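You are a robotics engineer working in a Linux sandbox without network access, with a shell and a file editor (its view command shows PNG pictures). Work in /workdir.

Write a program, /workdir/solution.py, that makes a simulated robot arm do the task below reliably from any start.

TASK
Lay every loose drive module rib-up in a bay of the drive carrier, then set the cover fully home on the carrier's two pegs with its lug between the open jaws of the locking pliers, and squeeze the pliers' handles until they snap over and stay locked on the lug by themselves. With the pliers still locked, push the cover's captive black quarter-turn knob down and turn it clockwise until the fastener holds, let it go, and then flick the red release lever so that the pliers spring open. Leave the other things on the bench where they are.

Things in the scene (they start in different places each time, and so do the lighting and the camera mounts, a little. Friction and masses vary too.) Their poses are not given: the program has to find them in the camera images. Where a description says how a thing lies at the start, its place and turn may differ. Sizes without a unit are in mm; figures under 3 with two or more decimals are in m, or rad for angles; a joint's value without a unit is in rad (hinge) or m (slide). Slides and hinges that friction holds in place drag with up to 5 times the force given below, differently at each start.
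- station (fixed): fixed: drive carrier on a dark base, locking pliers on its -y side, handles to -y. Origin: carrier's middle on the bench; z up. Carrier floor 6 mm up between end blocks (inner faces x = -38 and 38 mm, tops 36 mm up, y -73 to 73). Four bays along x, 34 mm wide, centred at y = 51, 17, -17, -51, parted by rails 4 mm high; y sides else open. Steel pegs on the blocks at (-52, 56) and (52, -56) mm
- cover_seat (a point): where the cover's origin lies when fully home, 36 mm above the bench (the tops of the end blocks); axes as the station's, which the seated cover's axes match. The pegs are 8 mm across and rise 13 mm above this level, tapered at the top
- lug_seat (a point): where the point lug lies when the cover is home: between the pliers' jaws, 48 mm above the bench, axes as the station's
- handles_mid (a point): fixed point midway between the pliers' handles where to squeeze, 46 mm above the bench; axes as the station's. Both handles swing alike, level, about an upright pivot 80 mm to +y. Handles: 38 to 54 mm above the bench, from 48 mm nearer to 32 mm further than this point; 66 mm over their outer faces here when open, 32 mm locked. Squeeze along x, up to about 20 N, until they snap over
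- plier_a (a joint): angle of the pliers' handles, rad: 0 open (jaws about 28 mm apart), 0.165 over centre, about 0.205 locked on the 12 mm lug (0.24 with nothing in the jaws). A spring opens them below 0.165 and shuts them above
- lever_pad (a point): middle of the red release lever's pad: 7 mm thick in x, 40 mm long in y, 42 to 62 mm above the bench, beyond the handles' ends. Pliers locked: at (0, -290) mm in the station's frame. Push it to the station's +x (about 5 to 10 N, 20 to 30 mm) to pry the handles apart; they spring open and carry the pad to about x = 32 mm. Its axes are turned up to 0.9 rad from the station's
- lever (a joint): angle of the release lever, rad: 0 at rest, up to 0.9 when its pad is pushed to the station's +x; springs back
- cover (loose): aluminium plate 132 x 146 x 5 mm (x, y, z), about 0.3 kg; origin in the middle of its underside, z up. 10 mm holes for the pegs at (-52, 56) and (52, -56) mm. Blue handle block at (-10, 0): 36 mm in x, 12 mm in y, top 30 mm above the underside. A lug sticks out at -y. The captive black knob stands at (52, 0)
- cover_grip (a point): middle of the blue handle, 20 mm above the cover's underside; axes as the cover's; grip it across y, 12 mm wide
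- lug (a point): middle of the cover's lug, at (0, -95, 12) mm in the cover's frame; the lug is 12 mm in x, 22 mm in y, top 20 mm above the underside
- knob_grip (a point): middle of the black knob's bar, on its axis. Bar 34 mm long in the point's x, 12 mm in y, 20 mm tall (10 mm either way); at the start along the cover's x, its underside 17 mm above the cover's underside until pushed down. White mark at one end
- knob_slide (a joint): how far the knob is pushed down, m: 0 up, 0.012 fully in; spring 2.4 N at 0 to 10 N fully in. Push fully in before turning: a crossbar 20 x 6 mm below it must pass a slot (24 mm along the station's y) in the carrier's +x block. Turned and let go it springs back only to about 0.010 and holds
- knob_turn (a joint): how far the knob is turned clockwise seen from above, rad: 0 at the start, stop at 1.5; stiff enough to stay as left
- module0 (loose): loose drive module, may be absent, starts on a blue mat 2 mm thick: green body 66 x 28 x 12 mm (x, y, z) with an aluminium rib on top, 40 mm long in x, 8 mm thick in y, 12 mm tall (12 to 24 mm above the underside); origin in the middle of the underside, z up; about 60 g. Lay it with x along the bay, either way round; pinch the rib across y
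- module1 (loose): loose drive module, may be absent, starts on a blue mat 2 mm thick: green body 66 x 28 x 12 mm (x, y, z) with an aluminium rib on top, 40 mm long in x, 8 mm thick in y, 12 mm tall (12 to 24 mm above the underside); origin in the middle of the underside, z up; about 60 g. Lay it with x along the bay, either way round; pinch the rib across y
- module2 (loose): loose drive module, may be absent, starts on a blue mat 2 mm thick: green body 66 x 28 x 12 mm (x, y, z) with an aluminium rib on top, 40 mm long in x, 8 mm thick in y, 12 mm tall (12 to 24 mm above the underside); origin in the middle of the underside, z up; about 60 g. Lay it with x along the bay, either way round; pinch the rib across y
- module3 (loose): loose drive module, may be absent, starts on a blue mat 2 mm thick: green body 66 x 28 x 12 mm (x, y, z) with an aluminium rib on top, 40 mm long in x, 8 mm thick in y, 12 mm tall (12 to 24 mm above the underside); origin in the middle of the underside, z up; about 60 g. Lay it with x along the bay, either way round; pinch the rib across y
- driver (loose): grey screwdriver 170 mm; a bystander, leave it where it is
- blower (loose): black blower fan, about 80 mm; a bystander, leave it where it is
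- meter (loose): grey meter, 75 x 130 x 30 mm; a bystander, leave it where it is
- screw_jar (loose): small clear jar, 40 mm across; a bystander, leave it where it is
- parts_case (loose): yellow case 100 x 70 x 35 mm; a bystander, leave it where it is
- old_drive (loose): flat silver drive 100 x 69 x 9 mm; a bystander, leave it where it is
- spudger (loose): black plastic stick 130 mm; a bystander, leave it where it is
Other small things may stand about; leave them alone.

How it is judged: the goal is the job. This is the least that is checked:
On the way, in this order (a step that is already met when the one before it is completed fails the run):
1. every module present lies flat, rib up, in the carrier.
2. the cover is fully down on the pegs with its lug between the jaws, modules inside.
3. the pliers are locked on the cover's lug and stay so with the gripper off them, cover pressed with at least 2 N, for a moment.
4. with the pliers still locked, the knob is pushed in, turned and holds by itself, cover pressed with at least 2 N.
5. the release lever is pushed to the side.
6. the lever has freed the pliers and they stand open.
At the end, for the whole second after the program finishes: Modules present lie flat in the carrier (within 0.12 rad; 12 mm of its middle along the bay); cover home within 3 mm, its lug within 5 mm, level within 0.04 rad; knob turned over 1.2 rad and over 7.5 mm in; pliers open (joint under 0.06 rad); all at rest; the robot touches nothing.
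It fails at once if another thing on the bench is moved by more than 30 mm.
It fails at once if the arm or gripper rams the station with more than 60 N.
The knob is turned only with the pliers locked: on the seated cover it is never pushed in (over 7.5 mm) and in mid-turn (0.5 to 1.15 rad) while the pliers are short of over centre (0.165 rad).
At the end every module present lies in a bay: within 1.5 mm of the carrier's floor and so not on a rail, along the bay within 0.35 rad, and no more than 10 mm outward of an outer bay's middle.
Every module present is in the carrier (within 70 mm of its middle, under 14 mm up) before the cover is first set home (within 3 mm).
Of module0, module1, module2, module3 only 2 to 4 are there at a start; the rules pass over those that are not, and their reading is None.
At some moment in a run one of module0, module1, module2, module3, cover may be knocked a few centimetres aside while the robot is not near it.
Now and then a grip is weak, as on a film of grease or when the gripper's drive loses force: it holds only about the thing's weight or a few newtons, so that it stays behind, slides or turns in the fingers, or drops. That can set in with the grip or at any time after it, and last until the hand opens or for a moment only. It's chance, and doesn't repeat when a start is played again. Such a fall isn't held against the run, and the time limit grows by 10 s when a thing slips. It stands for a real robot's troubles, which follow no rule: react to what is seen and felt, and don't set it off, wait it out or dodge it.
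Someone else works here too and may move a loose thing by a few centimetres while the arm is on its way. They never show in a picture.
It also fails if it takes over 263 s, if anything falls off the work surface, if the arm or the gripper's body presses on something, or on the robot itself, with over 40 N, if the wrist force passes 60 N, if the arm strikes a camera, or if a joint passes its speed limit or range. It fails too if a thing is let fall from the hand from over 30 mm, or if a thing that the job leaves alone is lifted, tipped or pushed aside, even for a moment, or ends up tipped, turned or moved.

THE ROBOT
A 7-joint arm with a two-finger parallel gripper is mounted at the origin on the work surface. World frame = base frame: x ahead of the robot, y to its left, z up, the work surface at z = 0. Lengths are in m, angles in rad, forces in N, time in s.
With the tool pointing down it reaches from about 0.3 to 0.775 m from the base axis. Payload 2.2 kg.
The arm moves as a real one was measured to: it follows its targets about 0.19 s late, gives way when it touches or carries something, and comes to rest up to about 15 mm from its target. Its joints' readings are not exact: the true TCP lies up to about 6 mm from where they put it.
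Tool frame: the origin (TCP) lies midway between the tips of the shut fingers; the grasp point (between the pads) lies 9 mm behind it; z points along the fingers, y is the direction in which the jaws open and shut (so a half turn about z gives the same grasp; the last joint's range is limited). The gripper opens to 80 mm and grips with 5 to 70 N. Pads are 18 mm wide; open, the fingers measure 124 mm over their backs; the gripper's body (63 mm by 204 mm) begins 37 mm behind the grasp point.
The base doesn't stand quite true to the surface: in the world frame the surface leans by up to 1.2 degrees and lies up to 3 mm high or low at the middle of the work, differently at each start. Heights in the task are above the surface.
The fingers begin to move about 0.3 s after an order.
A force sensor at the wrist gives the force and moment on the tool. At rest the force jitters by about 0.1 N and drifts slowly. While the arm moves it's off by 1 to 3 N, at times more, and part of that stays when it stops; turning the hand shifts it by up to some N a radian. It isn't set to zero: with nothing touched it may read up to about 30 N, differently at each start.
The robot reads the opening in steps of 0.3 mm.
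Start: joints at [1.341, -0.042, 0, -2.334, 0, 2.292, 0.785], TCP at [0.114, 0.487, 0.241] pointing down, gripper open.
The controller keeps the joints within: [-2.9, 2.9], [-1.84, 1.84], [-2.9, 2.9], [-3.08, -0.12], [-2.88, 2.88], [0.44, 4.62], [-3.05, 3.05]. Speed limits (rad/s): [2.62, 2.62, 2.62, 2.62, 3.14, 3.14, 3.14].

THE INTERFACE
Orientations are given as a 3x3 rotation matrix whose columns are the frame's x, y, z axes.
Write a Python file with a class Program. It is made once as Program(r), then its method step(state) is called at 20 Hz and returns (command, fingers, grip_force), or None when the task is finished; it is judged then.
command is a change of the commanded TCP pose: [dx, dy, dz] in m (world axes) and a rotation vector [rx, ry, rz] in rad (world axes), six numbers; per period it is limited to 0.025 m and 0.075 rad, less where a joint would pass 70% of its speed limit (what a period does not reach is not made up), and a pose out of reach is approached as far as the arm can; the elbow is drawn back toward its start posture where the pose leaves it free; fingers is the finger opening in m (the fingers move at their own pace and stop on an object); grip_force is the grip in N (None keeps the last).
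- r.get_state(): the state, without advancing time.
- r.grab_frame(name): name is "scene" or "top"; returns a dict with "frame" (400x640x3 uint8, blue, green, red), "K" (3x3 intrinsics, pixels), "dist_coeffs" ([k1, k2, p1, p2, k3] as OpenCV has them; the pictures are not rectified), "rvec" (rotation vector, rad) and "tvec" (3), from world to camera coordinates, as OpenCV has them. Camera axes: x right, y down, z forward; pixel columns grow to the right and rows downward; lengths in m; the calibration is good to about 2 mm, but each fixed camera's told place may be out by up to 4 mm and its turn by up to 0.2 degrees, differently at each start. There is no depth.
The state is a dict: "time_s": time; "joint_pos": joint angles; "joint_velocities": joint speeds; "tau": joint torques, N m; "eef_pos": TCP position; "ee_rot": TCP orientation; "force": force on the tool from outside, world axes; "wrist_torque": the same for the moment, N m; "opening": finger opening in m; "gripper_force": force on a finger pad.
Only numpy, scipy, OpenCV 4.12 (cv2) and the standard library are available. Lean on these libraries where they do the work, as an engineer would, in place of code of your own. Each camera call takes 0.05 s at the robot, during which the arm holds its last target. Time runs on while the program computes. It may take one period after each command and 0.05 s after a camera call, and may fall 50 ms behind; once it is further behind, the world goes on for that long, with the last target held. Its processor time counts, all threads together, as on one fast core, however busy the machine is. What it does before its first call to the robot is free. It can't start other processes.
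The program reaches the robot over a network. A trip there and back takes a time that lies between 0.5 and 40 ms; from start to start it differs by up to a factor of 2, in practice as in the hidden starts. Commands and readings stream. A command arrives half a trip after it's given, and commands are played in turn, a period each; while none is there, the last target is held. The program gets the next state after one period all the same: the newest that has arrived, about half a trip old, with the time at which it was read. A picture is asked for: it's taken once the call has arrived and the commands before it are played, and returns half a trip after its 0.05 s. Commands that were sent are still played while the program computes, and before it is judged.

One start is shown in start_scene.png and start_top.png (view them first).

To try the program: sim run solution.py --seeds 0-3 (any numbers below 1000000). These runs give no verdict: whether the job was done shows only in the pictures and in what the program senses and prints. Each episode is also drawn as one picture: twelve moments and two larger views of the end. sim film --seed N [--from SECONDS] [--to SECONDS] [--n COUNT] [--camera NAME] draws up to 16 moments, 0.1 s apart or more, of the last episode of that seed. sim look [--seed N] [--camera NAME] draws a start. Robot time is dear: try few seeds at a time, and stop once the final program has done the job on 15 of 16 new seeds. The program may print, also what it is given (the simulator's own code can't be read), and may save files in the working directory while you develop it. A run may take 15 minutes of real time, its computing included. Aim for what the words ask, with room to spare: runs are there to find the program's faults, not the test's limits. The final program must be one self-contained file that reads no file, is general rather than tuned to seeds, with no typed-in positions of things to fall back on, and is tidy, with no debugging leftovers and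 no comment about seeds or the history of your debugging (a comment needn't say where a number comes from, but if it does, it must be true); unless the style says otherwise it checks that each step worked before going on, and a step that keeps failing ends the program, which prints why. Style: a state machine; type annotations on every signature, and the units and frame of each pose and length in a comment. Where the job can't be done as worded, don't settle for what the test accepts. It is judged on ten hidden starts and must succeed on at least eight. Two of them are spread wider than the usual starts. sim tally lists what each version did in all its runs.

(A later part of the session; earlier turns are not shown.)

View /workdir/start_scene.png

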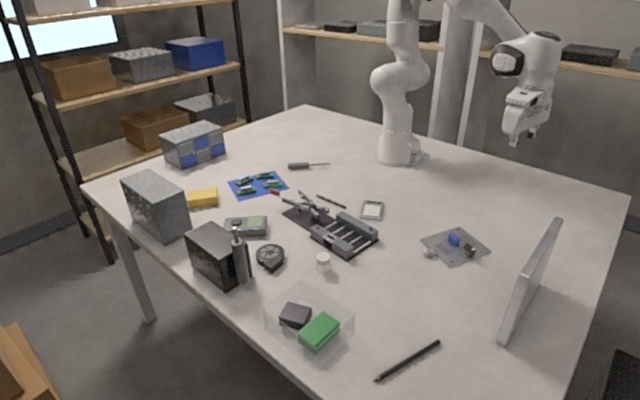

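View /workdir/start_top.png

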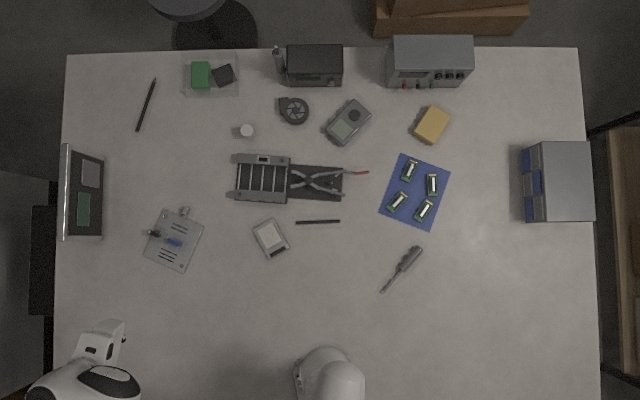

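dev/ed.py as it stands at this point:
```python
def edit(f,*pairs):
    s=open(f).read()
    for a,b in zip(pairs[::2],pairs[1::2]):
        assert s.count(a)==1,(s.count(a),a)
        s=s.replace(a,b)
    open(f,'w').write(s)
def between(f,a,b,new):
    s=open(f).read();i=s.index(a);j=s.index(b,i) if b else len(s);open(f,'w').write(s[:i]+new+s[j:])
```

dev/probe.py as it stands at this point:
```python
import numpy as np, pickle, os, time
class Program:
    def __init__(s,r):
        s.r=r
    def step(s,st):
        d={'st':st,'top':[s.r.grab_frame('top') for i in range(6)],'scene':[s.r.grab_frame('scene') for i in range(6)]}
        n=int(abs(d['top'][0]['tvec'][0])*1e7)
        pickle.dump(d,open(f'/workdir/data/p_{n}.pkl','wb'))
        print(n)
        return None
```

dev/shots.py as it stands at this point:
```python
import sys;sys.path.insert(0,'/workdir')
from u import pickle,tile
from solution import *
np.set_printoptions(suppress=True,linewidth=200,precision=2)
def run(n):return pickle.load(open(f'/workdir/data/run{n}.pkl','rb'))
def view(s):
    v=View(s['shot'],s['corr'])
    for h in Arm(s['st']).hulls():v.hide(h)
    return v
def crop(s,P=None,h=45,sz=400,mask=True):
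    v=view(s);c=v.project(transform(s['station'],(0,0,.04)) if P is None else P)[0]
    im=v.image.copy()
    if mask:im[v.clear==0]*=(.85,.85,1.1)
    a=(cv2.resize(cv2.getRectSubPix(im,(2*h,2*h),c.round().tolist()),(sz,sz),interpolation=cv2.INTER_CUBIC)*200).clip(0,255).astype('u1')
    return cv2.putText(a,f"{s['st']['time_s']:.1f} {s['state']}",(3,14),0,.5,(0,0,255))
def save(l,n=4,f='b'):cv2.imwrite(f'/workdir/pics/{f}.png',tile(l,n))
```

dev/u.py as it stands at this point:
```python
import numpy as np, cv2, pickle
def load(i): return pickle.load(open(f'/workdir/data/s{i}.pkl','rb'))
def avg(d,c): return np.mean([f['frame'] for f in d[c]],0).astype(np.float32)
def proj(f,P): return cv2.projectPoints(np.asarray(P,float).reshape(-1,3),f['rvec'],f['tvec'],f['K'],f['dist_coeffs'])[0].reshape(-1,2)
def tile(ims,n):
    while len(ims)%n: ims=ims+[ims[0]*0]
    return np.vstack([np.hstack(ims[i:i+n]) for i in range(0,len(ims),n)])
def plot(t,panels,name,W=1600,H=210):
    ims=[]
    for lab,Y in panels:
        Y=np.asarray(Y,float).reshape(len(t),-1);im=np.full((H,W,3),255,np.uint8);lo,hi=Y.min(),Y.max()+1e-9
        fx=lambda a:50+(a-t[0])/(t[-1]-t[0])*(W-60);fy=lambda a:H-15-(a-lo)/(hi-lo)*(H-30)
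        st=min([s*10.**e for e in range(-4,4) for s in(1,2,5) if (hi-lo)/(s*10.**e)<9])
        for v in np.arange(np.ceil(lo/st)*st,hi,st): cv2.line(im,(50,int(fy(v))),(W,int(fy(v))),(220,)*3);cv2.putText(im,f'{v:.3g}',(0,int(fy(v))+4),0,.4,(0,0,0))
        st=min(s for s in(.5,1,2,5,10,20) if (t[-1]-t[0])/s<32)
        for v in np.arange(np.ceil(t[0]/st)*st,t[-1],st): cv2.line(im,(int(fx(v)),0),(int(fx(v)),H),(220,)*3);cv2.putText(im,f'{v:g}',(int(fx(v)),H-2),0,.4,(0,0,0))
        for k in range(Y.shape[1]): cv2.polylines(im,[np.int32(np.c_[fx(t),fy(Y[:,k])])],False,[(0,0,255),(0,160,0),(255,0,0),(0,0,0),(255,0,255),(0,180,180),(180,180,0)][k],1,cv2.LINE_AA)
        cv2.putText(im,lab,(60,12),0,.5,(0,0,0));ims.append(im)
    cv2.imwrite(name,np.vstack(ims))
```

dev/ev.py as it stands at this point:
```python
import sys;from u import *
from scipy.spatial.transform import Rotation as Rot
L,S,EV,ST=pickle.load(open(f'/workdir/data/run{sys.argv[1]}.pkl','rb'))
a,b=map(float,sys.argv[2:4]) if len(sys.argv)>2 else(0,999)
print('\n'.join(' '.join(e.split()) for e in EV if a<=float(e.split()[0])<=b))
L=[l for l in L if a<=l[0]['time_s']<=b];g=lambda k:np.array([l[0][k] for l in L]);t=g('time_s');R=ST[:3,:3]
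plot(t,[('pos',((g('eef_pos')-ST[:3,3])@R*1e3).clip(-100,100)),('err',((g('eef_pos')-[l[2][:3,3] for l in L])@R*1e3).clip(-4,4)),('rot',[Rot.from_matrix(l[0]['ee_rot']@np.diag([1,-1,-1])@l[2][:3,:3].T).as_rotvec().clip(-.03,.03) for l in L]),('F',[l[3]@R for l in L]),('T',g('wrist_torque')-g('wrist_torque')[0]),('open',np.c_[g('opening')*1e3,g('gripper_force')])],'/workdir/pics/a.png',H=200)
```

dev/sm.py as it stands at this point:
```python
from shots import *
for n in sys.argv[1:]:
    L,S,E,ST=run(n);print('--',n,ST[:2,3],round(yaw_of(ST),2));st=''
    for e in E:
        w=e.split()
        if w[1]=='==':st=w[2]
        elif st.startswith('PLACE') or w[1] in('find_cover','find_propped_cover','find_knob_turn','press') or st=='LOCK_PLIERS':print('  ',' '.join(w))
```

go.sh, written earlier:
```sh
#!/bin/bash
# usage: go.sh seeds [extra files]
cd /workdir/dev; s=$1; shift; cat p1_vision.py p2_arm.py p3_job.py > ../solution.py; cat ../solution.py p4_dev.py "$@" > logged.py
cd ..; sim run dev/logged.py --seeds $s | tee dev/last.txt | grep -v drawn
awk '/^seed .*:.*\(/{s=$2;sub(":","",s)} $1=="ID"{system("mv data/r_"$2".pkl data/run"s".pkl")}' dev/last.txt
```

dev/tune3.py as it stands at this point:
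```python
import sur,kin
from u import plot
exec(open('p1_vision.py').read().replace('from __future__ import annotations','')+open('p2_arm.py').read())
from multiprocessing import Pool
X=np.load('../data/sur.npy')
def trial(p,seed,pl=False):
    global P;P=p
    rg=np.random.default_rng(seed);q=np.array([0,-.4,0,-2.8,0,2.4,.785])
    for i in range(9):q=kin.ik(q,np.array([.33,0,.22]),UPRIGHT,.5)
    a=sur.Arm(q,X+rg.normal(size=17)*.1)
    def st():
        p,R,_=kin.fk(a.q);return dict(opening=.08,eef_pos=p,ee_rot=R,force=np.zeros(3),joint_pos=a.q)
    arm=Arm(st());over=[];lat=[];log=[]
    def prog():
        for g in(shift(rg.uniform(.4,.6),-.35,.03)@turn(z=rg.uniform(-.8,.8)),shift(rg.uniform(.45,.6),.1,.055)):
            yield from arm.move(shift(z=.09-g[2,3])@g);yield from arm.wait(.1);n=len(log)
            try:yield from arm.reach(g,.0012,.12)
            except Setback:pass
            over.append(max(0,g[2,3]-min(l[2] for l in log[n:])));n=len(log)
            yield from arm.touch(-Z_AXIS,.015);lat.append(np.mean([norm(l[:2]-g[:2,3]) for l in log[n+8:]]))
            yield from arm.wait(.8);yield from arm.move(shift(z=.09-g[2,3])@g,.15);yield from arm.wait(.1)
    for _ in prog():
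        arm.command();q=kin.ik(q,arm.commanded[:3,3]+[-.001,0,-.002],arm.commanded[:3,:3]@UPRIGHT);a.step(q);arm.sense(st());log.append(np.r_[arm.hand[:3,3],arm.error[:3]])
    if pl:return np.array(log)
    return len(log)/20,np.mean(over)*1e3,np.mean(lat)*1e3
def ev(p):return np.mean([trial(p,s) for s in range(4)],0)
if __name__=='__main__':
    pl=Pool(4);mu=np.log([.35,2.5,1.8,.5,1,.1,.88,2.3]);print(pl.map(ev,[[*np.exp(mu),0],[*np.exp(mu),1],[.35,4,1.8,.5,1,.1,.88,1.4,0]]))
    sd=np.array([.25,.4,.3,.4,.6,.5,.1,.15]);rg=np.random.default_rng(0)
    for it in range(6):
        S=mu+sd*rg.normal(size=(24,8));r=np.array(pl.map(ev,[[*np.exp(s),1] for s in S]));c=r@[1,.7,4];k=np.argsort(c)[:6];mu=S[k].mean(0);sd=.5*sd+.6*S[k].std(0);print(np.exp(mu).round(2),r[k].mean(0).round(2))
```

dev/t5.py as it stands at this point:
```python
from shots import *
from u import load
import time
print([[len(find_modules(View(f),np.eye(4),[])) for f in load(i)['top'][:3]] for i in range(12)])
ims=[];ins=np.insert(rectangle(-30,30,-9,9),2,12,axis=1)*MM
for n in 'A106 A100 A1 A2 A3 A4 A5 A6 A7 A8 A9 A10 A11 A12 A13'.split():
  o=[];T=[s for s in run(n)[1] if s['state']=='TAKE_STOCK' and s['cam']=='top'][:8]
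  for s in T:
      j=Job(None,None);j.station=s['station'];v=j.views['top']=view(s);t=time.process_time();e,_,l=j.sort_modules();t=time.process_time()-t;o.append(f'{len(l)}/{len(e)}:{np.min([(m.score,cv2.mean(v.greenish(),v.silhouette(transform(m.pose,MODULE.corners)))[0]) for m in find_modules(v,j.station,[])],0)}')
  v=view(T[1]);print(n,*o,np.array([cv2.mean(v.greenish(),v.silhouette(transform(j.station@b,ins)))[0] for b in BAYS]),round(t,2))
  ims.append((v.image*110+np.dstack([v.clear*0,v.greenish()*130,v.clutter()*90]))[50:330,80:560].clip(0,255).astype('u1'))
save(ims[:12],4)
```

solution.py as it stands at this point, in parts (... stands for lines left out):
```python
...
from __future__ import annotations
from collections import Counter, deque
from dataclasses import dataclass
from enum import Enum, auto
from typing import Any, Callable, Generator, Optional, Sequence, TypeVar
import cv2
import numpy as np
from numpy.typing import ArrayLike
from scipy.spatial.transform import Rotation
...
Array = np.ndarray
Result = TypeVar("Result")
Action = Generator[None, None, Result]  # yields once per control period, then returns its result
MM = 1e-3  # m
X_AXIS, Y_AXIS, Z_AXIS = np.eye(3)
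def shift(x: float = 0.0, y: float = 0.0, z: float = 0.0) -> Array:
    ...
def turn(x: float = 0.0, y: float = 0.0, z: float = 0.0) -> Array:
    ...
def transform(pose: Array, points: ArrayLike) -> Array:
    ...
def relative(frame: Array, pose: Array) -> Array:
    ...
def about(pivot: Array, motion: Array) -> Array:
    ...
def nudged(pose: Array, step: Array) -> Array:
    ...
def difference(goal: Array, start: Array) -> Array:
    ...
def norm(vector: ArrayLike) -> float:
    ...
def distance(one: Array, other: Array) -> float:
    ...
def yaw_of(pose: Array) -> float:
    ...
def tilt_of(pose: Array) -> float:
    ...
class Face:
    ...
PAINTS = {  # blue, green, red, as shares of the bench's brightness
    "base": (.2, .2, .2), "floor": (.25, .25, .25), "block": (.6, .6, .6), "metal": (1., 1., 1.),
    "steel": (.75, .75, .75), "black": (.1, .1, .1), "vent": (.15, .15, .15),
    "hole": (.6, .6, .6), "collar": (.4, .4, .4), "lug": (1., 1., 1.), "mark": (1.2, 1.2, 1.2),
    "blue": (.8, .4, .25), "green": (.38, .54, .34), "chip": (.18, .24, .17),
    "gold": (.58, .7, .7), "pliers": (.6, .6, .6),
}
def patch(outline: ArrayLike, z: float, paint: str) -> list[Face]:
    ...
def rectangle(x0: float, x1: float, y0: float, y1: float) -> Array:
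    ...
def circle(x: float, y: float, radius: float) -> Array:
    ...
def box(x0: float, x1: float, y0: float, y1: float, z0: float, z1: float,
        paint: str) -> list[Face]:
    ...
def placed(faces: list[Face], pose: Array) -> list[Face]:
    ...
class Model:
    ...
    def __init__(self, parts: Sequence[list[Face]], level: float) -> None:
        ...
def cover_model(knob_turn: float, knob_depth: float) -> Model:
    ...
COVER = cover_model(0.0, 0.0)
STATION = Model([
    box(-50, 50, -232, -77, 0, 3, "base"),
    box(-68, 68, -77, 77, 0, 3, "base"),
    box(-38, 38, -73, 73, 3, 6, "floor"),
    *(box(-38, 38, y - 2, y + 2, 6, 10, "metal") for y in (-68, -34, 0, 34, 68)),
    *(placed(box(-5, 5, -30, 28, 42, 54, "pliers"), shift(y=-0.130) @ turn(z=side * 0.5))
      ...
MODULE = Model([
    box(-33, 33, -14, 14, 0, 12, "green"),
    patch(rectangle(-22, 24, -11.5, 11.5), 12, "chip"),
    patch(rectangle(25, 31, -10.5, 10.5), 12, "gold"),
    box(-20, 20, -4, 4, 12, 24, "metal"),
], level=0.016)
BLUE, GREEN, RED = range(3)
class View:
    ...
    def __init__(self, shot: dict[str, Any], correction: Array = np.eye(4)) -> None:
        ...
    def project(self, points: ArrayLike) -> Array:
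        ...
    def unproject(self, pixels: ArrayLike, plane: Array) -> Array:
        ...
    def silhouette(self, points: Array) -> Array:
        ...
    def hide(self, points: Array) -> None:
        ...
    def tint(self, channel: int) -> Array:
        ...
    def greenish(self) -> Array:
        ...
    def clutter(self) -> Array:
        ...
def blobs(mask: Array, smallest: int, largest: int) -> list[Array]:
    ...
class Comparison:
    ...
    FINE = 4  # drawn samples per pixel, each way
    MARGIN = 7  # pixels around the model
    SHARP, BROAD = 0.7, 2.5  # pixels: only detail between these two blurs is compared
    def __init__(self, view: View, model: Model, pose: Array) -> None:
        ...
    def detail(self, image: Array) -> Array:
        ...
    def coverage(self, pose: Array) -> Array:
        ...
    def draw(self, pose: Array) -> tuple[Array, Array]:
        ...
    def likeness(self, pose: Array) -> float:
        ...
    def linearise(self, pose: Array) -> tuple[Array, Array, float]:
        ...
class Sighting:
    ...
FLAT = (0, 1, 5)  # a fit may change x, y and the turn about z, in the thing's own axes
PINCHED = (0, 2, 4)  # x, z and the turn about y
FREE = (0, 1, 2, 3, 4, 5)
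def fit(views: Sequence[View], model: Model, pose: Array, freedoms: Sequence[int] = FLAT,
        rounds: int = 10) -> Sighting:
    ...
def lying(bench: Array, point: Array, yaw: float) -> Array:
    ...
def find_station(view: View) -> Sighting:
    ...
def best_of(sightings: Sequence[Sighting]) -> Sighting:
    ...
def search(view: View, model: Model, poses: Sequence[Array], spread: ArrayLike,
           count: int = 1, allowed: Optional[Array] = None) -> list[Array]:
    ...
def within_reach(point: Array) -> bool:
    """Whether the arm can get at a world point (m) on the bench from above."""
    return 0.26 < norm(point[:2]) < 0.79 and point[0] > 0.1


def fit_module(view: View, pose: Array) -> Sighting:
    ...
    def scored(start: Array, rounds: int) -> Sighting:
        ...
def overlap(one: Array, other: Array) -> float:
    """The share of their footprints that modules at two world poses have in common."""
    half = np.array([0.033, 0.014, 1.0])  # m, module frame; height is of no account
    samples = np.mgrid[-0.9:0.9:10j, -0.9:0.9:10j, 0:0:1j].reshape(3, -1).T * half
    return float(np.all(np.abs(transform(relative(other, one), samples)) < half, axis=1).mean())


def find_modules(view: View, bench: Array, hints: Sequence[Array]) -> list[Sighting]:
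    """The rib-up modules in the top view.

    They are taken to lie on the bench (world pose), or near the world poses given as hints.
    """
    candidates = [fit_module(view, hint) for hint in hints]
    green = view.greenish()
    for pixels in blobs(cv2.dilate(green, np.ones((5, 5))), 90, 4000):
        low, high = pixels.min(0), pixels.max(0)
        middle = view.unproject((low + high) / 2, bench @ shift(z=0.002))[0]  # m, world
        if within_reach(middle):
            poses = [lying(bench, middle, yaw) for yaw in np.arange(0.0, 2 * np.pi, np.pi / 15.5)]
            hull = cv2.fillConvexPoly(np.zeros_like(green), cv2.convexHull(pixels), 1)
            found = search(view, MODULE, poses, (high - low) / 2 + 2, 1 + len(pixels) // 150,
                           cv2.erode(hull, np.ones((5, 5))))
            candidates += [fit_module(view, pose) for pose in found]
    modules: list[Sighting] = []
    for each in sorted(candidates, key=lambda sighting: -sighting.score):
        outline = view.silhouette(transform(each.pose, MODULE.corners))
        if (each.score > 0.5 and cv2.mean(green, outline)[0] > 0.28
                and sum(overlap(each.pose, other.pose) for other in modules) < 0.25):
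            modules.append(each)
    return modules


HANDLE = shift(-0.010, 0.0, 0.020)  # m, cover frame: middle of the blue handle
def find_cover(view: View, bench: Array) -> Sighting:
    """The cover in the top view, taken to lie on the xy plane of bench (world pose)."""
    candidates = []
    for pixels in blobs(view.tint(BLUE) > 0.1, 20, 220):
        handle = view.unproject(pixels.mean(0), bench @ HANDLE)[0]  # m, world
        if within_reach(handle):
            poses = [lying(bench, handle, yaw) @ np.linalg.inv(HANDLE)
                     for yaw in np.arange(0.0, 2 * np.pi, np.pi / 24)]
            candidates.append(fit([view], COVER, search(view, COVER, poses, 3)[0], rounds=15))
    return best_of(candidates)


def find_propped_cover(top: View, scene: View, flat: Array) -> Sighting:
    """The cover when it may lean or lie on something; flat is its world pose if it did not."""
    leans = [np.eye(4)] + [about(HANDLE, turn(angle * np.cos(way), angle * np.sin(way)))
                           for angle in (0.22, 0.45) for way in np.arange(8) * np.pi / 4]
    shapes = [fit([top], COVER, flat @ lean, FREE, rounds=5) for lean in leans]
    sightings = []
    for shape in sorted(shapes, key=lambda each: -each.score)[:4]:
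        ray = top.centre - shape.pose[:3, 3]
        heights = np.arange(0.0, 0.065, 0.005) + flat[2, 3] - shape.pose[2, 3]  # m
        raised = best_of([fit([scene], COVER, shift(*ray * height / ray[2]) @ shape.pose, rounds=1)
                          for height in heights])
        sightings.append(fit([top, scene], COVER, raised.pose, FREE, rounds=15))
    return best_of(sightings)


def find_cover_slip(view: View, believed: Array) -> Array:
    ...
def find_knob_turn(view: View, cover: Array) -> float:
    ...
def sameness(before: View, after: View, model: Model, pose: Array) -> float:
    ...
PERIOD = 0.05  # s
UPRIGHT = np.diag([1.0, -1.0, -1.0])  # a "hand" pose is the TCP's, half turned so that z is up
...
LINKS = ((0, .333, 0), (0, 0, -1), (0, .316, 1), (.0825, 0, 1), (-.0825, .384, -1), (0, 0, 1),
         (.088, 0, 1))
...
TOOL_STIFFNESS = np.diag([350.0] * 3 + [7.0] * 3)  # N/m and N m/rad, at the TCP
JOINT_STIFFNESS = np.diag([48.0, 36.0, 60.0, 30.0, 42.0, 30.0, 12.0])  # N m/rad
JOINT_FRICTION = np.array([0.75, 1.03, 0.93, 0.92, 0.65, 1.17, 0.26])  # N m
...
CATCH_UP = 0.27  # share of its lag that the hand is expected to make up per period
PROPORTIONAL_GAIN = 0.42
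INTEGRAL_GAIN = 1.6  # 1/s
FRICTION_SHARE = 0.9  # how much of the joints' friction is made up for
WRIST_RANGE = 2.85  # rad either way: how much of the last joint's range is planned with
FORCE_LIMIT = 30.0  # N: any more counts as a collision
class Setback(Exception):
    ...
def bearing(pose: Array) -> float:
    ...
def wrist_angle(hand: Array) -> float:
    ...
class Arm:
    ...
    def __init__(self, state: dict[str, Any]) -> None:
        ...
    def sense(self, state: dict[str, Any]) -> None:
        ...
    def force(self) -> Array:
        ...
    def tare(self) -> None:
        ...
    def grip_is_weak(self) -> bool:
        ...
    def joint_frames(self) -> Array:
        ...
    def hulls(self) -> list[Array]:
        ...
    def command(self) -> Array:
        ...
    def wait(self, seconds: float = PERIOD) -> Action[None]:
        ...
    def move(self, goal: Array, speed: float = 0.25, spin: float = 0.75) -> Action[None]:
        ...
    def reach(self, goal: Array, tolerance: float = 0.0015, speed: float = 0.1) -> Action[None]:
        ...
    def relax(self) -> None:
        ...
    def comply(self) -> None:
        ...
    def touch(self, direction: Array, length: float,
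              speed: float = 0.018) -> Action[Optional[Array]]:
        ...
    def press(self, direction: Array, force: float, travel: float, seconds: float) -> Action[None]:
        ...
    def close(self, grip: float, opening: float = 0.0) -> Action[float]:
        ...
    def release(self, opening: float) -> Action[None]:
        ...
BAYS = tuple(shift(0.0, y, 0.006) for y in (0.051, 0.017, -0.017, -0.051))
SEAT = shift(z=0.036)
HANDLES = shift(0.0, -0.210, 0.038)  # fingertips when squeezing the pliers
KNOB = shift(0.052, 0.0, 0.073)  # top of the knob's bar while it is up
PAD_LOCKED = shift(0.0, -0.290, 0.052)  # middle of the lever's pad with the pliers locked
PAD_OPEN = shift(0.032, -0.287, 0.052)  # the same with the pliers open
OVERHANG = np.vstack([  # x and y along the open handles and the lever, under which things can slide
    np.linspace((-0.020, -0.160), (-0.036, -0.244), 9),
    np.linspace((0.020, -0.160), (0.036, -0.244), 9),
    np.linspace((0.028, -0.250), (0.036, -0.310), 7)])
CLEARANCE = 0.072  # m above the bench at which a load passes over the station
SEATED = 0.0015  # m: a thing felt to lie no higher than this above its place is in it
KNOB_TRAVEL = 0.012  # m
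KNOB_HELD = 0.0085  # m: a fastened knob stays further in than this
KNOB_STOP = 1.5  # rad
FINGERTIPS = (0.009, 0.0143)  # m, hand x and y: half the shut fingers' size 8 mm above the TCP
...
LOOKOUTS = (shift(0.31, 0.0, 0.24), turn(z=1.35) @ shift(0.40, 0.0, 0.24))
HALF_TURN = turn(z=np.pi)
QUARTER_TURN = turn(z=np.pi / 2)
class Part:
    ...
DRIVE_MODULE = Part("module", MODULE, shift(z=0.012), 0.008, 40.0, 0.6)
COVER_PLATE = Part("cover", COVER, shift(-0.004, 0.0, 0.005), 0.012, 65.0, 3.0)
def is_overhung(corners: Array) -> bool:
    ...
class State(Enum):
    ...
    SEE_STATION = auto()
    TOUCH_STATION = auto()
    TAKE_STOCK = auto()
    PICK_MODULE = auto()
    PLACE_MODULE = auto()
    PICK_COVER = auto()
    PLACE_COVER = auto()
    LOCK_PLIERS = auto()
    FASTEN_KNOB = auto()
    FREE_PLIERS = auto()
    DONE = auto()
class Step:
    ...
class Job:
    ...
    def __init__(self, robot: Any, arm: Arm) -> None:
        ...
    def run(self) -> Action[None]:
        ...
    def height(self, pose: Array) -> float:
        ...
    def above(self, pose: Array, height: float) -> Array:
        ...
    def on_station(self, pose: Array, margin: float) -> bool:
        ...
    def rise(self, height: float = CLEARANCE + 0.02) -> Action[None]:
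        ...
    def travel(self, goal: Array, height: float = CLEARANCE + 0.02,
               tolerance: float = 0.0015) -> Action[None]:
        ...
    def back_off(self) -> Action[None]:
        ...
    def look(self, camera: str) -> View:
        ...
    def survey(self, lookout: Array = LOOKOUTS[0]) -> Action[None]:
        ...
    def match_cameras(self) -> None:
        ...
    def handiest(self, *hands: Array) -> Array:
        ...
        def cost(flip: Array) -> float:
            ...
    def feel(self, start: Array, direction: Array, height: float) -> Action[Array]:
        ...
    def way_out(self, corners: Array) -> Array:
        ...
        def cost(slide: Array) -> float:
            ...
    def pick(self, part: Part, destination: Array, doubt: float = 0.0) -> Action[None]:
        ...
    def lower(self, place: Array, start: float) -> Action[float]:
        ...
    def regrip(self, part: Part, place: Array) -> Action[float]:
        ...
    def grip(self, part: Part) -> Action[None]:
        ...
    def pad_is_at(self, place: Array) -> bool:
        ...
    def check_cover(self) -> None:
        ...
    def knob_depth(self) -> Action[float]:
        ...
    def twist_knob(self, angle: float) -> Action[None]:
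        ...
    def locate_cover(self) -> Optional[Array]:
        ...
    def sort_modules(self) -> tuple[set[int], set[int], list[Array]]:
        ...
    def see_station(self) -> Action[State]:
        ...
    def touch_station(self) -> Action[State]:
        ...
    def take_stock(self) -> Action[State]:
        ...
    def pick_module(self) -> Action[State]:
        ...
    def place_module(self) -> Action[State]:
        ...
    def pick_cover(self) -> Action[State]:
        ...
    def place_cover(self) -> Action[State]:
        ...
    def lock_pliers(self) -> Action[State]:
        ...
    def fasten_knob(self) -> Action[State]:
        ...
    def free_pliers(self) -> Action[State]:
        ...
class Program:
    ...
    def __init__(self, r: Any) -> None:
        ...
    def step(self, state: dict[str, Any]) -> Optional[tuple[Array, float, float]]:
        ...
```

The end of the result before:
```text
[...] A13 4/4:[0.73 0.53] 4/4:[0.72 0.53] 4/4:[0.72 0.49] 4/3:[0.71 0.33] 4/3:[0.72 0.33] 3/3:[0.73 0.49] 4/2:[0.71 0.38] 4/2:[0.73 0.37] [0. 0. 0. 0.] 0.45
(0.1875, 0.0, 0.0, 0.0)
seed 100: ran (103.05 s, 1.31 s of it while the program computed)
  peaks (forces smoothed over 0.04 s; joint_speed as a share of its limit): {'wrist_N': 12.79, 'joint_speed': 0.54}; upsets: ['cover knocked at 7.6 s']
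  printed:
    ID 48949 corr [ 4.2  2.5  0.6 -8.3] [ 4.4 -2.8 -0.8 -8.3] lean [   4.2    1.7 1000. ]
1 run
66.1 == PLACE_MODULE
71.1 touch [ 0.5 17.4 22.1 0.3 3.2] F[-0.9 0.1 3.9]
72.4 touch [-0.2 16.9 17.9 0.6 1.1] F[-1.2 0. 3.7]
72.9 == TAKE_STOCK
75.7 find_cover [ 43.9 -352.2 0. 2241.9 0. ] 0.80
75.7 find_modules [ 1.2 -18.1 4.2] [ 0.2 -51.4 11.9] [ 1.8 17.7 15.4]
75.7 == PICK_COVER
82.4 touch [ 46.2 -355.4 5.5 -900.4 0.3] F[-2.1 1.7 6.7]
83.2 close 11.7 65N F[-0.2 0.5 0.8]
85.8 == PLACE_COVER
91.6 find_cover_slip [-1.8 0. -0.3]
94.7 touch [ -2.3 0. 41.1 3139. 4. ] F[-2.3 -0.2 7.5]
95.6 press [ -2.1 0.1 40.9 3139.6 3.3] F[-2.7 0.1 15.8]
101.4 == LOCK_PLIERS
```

```bash
cd /workdir/dev; python3 - <<'E'
from ed import *
f='p1_vision.py'
edit(f,'''        outline = view.silhouette(transform(each.pose, MODULE.corners))
        if (each.score > 0.5 and cv2.mean(green, outline)[0] > 0.28
''','''        green_share = cv2.mean(green, view.silhouette(transform(each.pose, MODULE.corners)))[0]
        if (each.score > max(0.5, 0.83 - green_share)
''','blobs(cv2.dilate(green, np.ones((5, 5))), 90, 4000)','blobs(cv2.dilate(green | things_on_mat(view), np.ones((5, 5))), 90, 4000)',
'def find_modules','''def things_on_mat(view: View) -> Array:
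    """Mask of the gaps that things leave in the blue mat in the top view."""
    blue = view.tint(BLUE) > 0.08
    mat = np.zeros_like(view.clear)
    for pixels in blobs(blue, 1800, 6000):
        if within_reach(view.unproject(pixels.mean(0), np.eye(4))[0]):
            cv2.fillConvexPoly(mat, cv2.convexHull(pixels), 1)
    return cv2.erode(mat, np.ones((5, 5))) * ~blue * view.clear


def find_modules''','< 0.79 and','< 0.81 and')
E
cat p1_vision.py p2_arm.py p3_job.py > ../solution.py; sed -i 's/range(6)/range(2)/g' probe.py; cd ..; sim run dev/probe.py --seeds 200-235 > dev/last.txt; awk '/^seed .*:.*\(/{s=$2;sub(":","",s)} NF==1&&$1~/^[0-9]+$/{system("mv data/p_"$1".pkl data/s"s".pkl")}' dev/last.txt; cd dev; cat > t6.py <<'E'
from shots import *
from u import load
o=[]
for i in range(200,236):
    d=load(i);v=View(d['top'][0]);sc=View(d['scene'][0]);st=find_station(v);c=find_cover(v,np.eye(4));M=find_modules(v,np.eye(4),[]);M2=find_modules(View(d['top'][1]),np.eye(4),[])
    s2=fit([sc],STATION,search(sc,STATION,[st.pose],7)[0],rounds=20);g=v.greenish()
    print(i,st.pose[:2,3],np.array([yaw_of(st.pose),st.score,s2.score,distance(st.pose,s2.pose)*1e3]),'cover',c.pose[:2,3],round(c.score,2),round(float(v.tint(0)[v.silhouette(transform(c.pose,COVER.corners))>0].max()),2),len(M),len(M2),np.min([(m.score,m.score+cv2.mean(g,v.silhouette(transform(m.pose,MODULE.corners)))[0]) for m in M],0))
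    im=(v.image*170).clip(0,255).astype('u1')
    for p,m in[(st,STATION),(c,COVER)]+[(m,MODULE) for m in M]:cv2.polylines(im,[cv2.convexHull(v.project(transform(p.pose,m.corners)).round().astype('i4'))],True,(0,0,255))
    o.append(cv2.putText(cv2.resize(im[80:310,90:540],None,fx=.72,fy=.72,interpolation=cv2.INTER_AREA),str(i),(0,12),0,.4,(0,0,255)))
save(o,6)
E
OMP_NUM_THREADS=1 python3 t6.py;  OMP_NUM_THREADS=1 python3 - <<'E' | sed 's/:\[[^]]*\]//g'
exec(open('t5.py').read().replace('save(ims[:12],4)',''))
E
```

View /workdir/pics/b.png

```text
200 [0.44 0.08] [-0.09  0.83  0.88  2.8 ] cover [ 0.42 -0.34] 0.77 0.27 4 4 [0.85 1.47]
201 [0.5  0.02] [0.03 0.84 0.84 0.9 ] cover [ 0.59 -0.38] 0.83 0.29 3 3 [0.8  1.34]
202 [0.49 0.04] [0.06 0.86 0.88 4.5 ] cover [0.52 0.41] 0.81 0.24 2 2 [0.8  1.34]
203 [0.6 0.2] [-0.07  0.84  0.81  9.87] cover [ 0.46 -0.44] 0.74 0.32 3 3 [0.76 1.29]
204 [0.5  0.02] [-0.08  0.85  0.9   4.06] cover [ 0.59 -0.35] 0.84 0.29 3 3 [0.73 1.29]
205 [0.58 0.1 ] [-0.09  0.85  0.89 10.89] cover [ 0.41 -0.41] 0.83 0.28 2 2 [0.79 1.35]
206 [0.54 0.2 ] [-0.05  0.82  0.87  0.99] cover [0.57 0.42] 0.85 0.24 2 2 [0.83 1.28]
207 [0.61 0.05] [0.03 0.78 0.85 7.72] cover [0.47 0.41] 0.81 0.28 3 3 [0.76 1.34]
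208 [0.45 0.25] [0.01 0.88 0.75 2.58] cover [0.44 0.45] 0.82 0.31 4 4 [0.76 1.26]
209 [0.59 0.19] [-0.15  0.8   0.91  3.49] cover [0.5  0.37] 0.77 0.27 4 4 [0.8 1.3]
210 [0.47 0.08] [-0.08  0.83  0.87  8.28] cover [ 0.49 -0.43] 0.77 0.29 3 3 [0.84 1.3 ]
211 [0.59 0.1 ] [0.05 0.84 0.91 2.98] cover [ 0.55 -0.34] 0.83 0.29 2 2 [0.79 1.32]
212 [0.46 0.01] [0.09 0.9  0.91 8.67] cover [0.58 0.25] 0.8 0.18 4 4 [0.71 1.34]
213 [0.54 0.13] [-0.03  0.82  0.89  6.75] cover [ 0.55 -0.33] 0.73 0.23 2 2 [0.69 1.14]
214 [0.59 0.06] [0.12 0.86 0.88 4.79] cover [0.52 0.43] 0.77 0.24 2 2 [0.81 1.27]
215 [0.6  0.07] [ 0.11  0.87  0.9  11.94] cover [ 0.39 -0.42] 0.81 0.27 2 2 [0.78 1.26]
216 [0.45 0.23] [0.03 0.87 0.88 9.5 ] cover [0.44 0.44] 0.84 0.25 2 2 [0.72 1.44]
217 [0.55 0.06] [0.05 0.84 0.81 4.58] cover [0.49 0.34] 0.84 0.29 2 2 [0.64 1.03]
218 [0.58 0.04] [0.04 0.89 0.91 5.24] cover [0.42 0.37] 0.83 0.25 4 4 [0.76 1.14]
219 [0.43 0.09] [0.15 0.83 0.83 4.23] cover [0.52 0.28] 0.83 0.24 3 3 [0.75 1.2 ]
220 [0.59 0.17] [0.13 0.86 0.85 4.68] cover [0.46 0.37] 0.68 0.29 3 3 [0.78 1.31]
221 [0.59 0.12] [ 0.05  0.91  0.91 11.07] cover [ 0.38 -0.3 ] 0.76 0.2 4 4 [0.62 1.01]
222 [0.55 0.02] [0.12 0.87 0.91 3.77] cover [ 0.48 -0.46] 0.81 0.23 4 4 [0.76 1.17]
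223 [0.6  0.08] [-0.06  0.87  0.92  5.03] cover [0.44 0.45] 0.92 0.19 2 2 [0.76 1.33]
224 [0.61 0.1 ] [-0.12  0.86  0.93  4.31] cover [ 0.46 -0.27] 0.77 0.24 3 3 [0.82 1.17]
225 [0.5  0.04] [-0.08  0.86  0.89  7.31] cover [ 0.45 -0.41] 0.72 0.28 4 4 [0.81 1.2 ]
226 [0.51 0.02] [0.1  0.86 0.83 5.1 ] cover [ 0.53 -0.36] 0.83 0.18 4 4 [0.77 1.3 ]
227 [0.44 0.11] [-0.04  0.79  0.87  7.32] cover [0.52 0.32] 0.76 0.23 3 3 [0.73 1.18]
228 [0.53 0.02] [-0.06  0.82  0.89  6.14] cover [ 0.54 -0.37] 0.83 0.15 2 2 [0.82 1.54]
229 [0.47 0.06] [-0.06  0.86  0.9   7.4 ] cover [ 0.55 -0.41] 0.88 0.24 4 4 [0.81 1.23]
230 [0.46 0.07] [0.15 0.86 0.86 0.92] cover [0.5  0.28] 0.81 0.27 2 2 [0.77 1.19]
231 [0.49 0.23] [-0.03  0.85  0.87  4.8 ] cover [0.5  0.42] 0.8 0.23 3 3 [0.79 1.37]
232 [0.49 0.02] [-0.07  0.83  0.79  4.7 ] cover [ 0.37 -0.35] 0.88 0.23 3 3 [0.78 1.29]
233 [0.47 0.03] [-0.02  0.86  0.89  9.23] cover [ 0.59 -0.29] 0.79 0.25 3 3 [0.82 1.37]
234 [0.48 0.21] [-0.06  0.84  0.88 10.12] cover [0.49 0.43] 0.76 0.32 2 2 [0.83 1.15]
235 [0.58 0.16] [-0.12  0.88  0.94 11.88] cover [0.46 0.44] 0.83 0.21 2 2 [0.86 1.34]
[[4, 4, 4], [3, 3, 3], [4, 4, 4], [3, 3, 3], [3, 3, 3], [4, 4, 4], [3, 3, 3], [2, 2, 2], [3, 3, 3], [3, 3, 3], [2, 2, 2], [4, 4, 4]]
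A106 4/4 4/3 4/2 4/1 4/1 4/1 4/0 [0.   0.   0.   0.53] 0.33
A100 3/4 3/3 3/2 3/2 [0.   0.   0.   0.75] 0.39
A1 3/4 3/3 3/3 3/2 3/1 [0.8 0.  0.  0. ] 0.3
A2 4/4 4/3 4/2 3/2 2/2 2/2 2/2 2/2 [0.65 0.   0.   0.  ] 0.24
A3 3/4 3/3 3/2 3/1 3/1 [0.72 0.   0.   0.  ] 0.41
A4 3/4 3/3 3/3 3/3 3/2 3/2 3/2 3/2 [0.69 0.02 0.   0.  ] 0.43
A5 4/4 4/3 4/2 4/1 4/0 [0.   0.   0.   0.82] 0.32
A6 3/4 3/3 3/2 3/2 3/2 3/1 [0.   0.   0.   0.57] 0.27
A7 2/4 2/3 2/2 [0.68 0.   0.   0.  ] 0.27
A8 3/4 3/4 3/3 3/2 3/1 3/1 [0. 0. 0. 0.] 0.39
A9 3/4 3/3 3/2 3/1 [0.   0.   0.   0.72] 0.32
A10 2/4 2/3 2/2 [0.63 0.   0.   0.  ] 0.29
A11 4/4 4/3 4/2 4/1 4/0 [0.   0.   0.   0.86] 0.36
A12 4/4 4/4 4/4 4/3 4/3 4/2 4/2 4/1 [0. 0. 0. 0.] 0.4
A13 4/4 4/4 4/4 4/3 4/3 3/3 4/2 4/2 [0. 0. 0. 0.] 0.49
```

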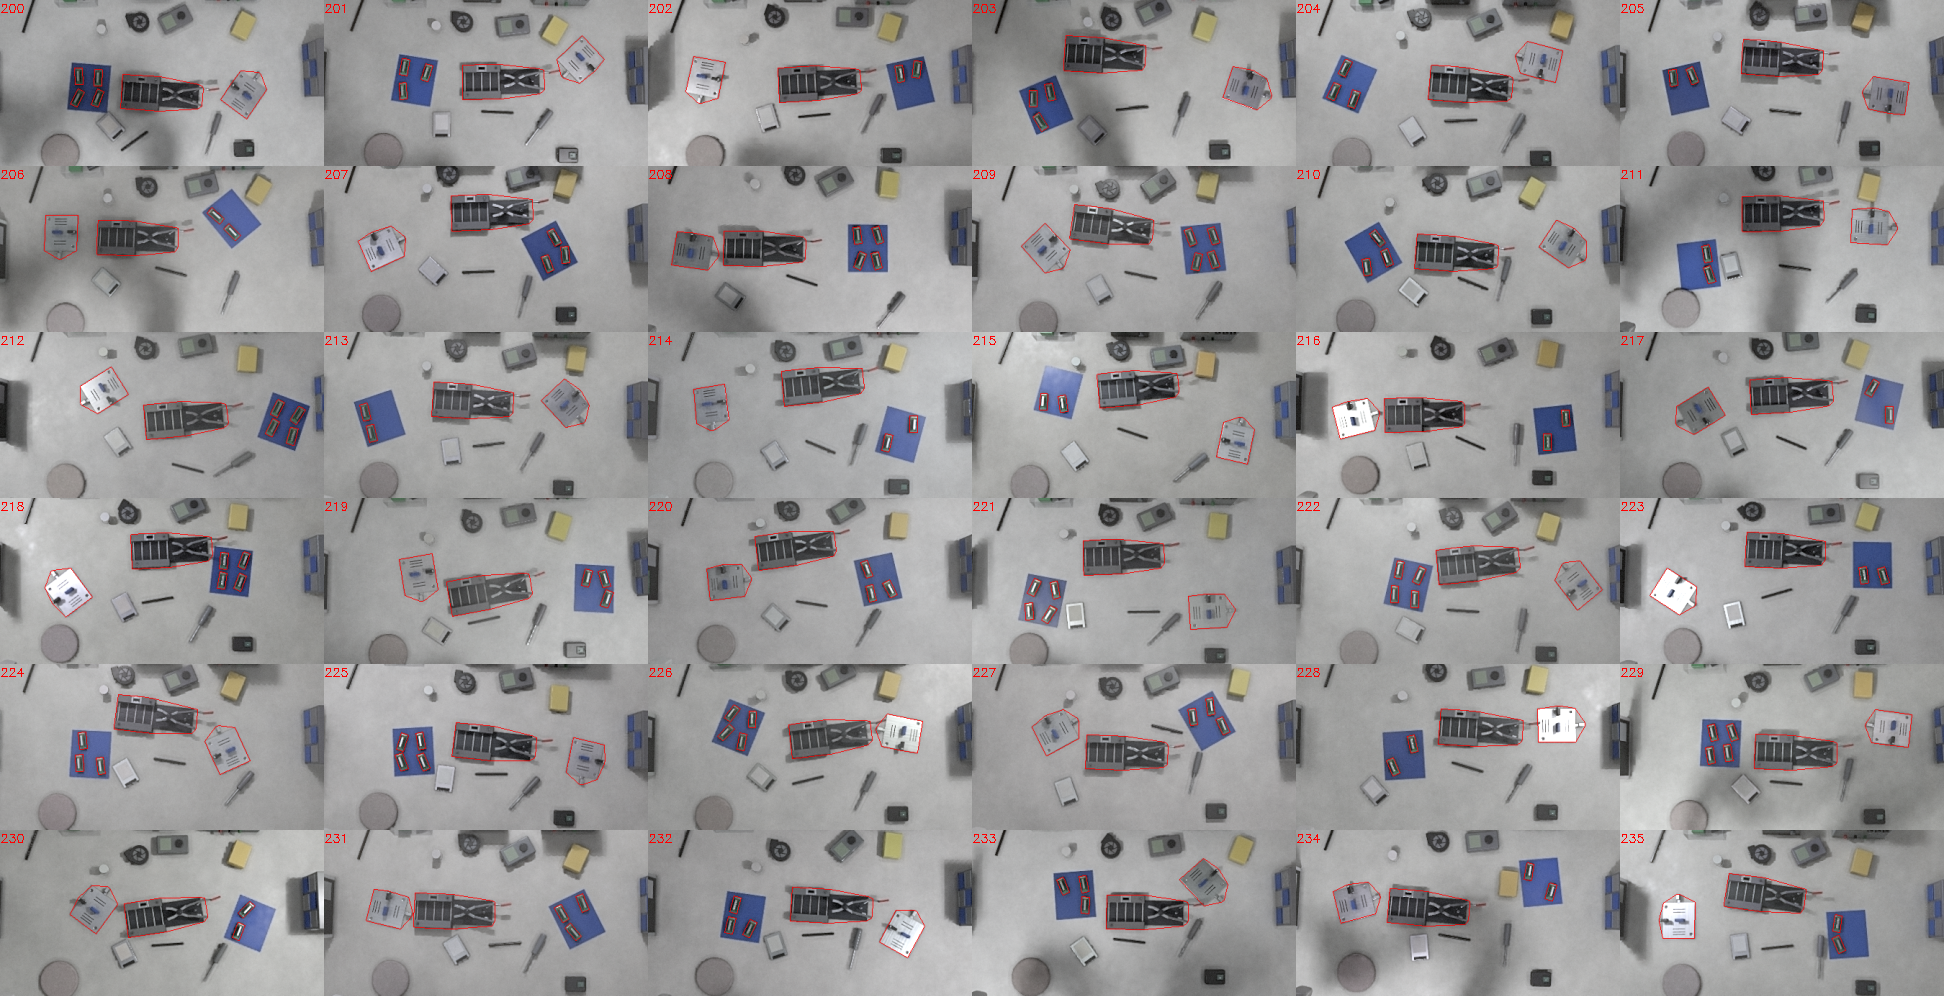

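```bash
cd /workdir/dev; python3 - <<'E'
from ed import *
between('p1_vision.py','    candidates = []\n    for pixels in blobs(view.tint(BLUE) > 0.1','\n\ndef find_propped','''    blue = view.tint(BLUE)
    candidates = []
    for threshold in (0.1, 0.06, 0.16):  # glare washes the handle out; the plate can look blue too
        for pixels in blobs(blue > threshold, 20, 220):
            handle = view.unproject(pixels.mean(0), bench @ HANDLE)[0]  # m, world
            if within_reach(handle):
                poses = [lying(bench, handle, yaw) @ np.linalg.inv(HANDLE)
                         for yaw in np.arange(0.0, 2 * np.pi, np.pi / 24)]
                candidates.append(fit([view], COVER, search(view, COVER, poses, 3)[0], rounds=15))
        if best_of(candidates).score > 0.62:
            break
    return best_of(candidates)
''')
E
cat p1_vision.py p2_arm.py p3_job.py > ../solution.py; OMP_NUM_THREADS=1 python3 -c "
from shots import *
from u import load
import solution
b=solution.best_of;R=[]
def f(l):R.append(sorted([s.score for s in l]+[0])[-2]);return b(l)
solution.best_of=f
for i in [*range(12),*range(200,236)]:find_cover(View(load(i)['top'][0]),np.eye(4))
print('runner-up cover scores',np.sort(R)[-12::2])"
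for s in 218 228 208; do ./go.sh $s; done; python3 ev.py 218 25 75 | grep -v ==; python3 sm.py 228 208
```

```text
runner-up cover scores [0.17 0.2  0.21 0.23 0.26 0.26]
seed 218: ran (154.16 s, 2.16 s of it while the program computed)
  peaks (forces smoothed over 0.04 s; joint_speed as a share of its limit): {'wrist_N': 19.31, 'joint_speed': 0.57}; upsets: ['cover was moved 30 mm at 1.6 s', 'module3 knocked at 13.2 s']
  printed:
    Job done with 4 modules.
    ID 71142 corr [ 2.4 -1.5  0.3 -8.1] [ 4.  -6.1  1.9 -8.1] lean [  1.3  10.2 999.9]
1 run
seed 228: ran (117.91 s, 1.21 s of it while the program computed)
  peaks (forces smoothed over 0.04 s; joint_speed as a share of its limit): {'wrist_N': 19.15, 'joint_speed': 0.55}
  printed:
    Job done with 2 modules.
    ID 173388 corr [ 4.  -2.4  0.3 -7.8] [ 2.  -1.5 -0.3 -7.8] lean [ -9.   -9.2 999.9]
1 run
seed 208: ran (190.08 s, 3.44 s of it while the program computed)
  peaks (forces smoothed over 0.04 s; joint_speed as a share of its limit): {'wrist_N': 20.23, 'joint_speed': 0.64}; upsets: ['module0 knocked at 34.2 s']
  printed:
    82.2 s, PICK_MODULE: the fingers did not close on the module
    92.1 s, PICK_MODULE: the fingers did not close on the module
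    103.0 s, PICK_MODULE: the load slipped from the fingers
    112.4 s, PICK_MODULE: the fingers did not close on the module
    Job done with 4 modules.
    ID 283389 corr [ 4.3 -0.1  0.1 -3.3] [ 1.4 -3.8  0.9 -3.3] lean [ -0.1 -12.  999.9]
1 run
27.7 find_modules [-132.6 -283.6 -201.2] [-141.9 -355.7 -420.4] [ -55.7 -377.6 -414.4] [ -0.6 -271.6 -80.4]
33.3 touch [ -0.5 -271.6 13.8 -78. 1.8] F[-1.2 0.8 4.7]
34.0 close 7.6 40N F[0.2 0.4 0.5]
41.5 touch [ 0.6 51.2 17.9 -5.6 3.4] F[-1.2 -0.2 4.1]
44.9 find_modules [ 0.9 51. -22. ] [-132.6 -283.7 -201.2] [-142.1 -355.8 -415.8] [ -55.6 -377.8 -409.6]
50.4 touch [-132.6 -283.8 13.9 -197.8 2.8] F[-1.9 1.1 6.4]
51.1 close 7.6 40N F[0.1 0. 0.2]
57.6 touch [ 0.7 17.1 17.8 -2.5 3. ] F[-1.4 -0.4 4.4]
61.0 find_modules [ 0.3 50.7 -17.5] [ 1.4 17.7 -42.6] [-142.6 -354.9 -416.6] [ -55.7 -377.6 -410.7]
66.7 touch [ -55.8 -377.5 14.1 -409.9 1.2] F[-1.3 1.1 5.3]
67.5 close 7.6 40N F[-0.2 -0. 0.6]
74.5 touch [ 0.4 -16.9 17.8 -1.8 2.6] F[-0.9 -0.3 4.2]
-- 228 [0.54 0.01] -0.07
   39.1 touch [ 0.2 -51. 22.9 6.5 2.1] F[-0.8 0.4 3.9]
   40.5 touch [ -0.1 -51.2 17.8 0.9 0.8] F[-1.7 -0.2 4.5]
   56.5 touch [ 0.6 -16.9 18.1 1.4 2.8] F[-0.7 0.4 3.8]
   59.8 find_cover [ 36.8 -382.9 -0. 79.2 0. ] 0.82
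   70.8 find_cover_slip [-1.6 0. -1.1]
   73.8 touch [-2.1 -0.3 50.9 -4.1 4.7] F[-2.3 -0.4 6.3]
   74.8 press [-2. -0.2 50.8 -9.5 3.6] F[-3.8 -0.5 12.3]
   76.3 touch [ -2.3 -0.4 40.9 -13.1 3.4] F[-1.7 -0.3 3.6]
   85.2 close 30.0 40N F[ 1.1 -2. -1.3]
   89.6 find_knob_turn 0.0
   96.2 press [52.6 -0.4 48. 3. 8.9] F[-3.3 -0. 18.6]
   107.0 find_knob_turn 1.45
-- 208 [0.46 0.25] 0.01
   39.4 touch [ 0.6 51.5 18.2 -2.1 3.6] F[-0.9 -0.5 3.9]
   55.9 touch [ 0.5 17.4 18.1 -0.5 3.2] F[-1.5 -0.8 5.3]
   72.7 touch [ 0.7 -16.5 17.9 -3.6 4.2] F[-1.1 -0.6 4.5]
   129.4 touch [ 0. -50.8 23.3 -1.9 1.2] F[-0.7 -0.5 4.1]
   130.8 touch [ -0.1 -51.1 17.8 -1.7 1. ] F[-1.8 -0.5 5.8]
   134.1 find_cover [ -13.4 202. 0. -132.2 0. ] 0.85
   144.4 find_cover_slip [ 0. 0. -2.2]
   148.1 touch [-4.5 -0.2 41.3 -0.8 1.1] F[-0.9 -0.8 4.2]
   149.0 press [-4.6 -0.2 41.2 -0.8 0.9] F[-3.5 -2.1 12.3]
   157.9 close 30.0 40N F[-2. -1.8 3.6]
   162.2 find_knob_turn 0.0
   169.1 press [52.1 -0.3 47.5 -6. 4.5] F[-2.5 -1.7 19.9]
   179.9 find_knob_turn 1.4
```

```bash
cd /workdir/dev; python3 ev.py 208 74 125 | grep -v ==; python3 -c "
from shots import *
S=run(208)[1];P=[s for s in S if s['st']['time_s']>78][0]['target'][:3,3]
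save([crop(s,P,h=30,sz=300) for c in('top','scene') for s in S if s['cam']==c and s['state']=='TAKE_STOCK' and 74<s['st']['time_s']<120],5)"; python3 ev.py 228 70 78 > /dev/null
```

View /workdir/pics/b.png

```text
76.0 find_modules [ -1.8 -15.4 2.8] [-0.9 52.6 11.9] [ 1. 18.8 19.1] [ -93.7 -577.4 336.5]
81.5 touch [ -93.1 -578.3 14.9 336.9 6.3] F[-1.6 1.3 7.5]
82.2 close 18.0 39N F[-0.2 -0.1 3.4]
86.0 find_modules [ -1.7 -15.2 1.3] [ 0.3 18.8 14.5] [-0.2 52.6 15.6] [ -89.2 -585.3 344. ]
91.5 touch [ -88.7 -585.4 14.6 340.8 4.5] F[-1.3 0.9 6. ]
92.1 close 17.5 39N F[-0.1 -0.5 1.1]
96.0 find_modules [ -1.9 -15.2 2.1] [ 0.8 18.8 13.1] [-0.7 52.6 12.6] [ -87.8 -587.6 355.7]
101.5 touch [ -87.4 -587.6 14.5 353.9 4. ] F[-1.3 1.1 6. ]
102.4 close 8.1 3N F[ 0.3 -0.7 2.7]
106.2 find_modules [ -1.6 -15.3 -0.5] [ 0.9 18.8 12.7] [-0.6 52.6 11.4] [ -88.3 -585. 374.5]
111.8 touch [ -87.9 -585.2 14.6 372.5 4.2] F[-1.6 1. 6.4]
112.4 close 17.8 39N F[-0. -0.7 0.9]
116.3 find_modules [ -1.9 -15.1 -0.6] [ 0.3 18.8 15.6] [-0.6 52.6 13.3] [ -84.9 -590.9 377.1]
121.8 touch [ -84.6 -590.8 14.5 375.4 3.7] F[-1. 1.2 5.8]
122.6 close 7.6 41N F[ 0.6 -0.5 2.5]
```

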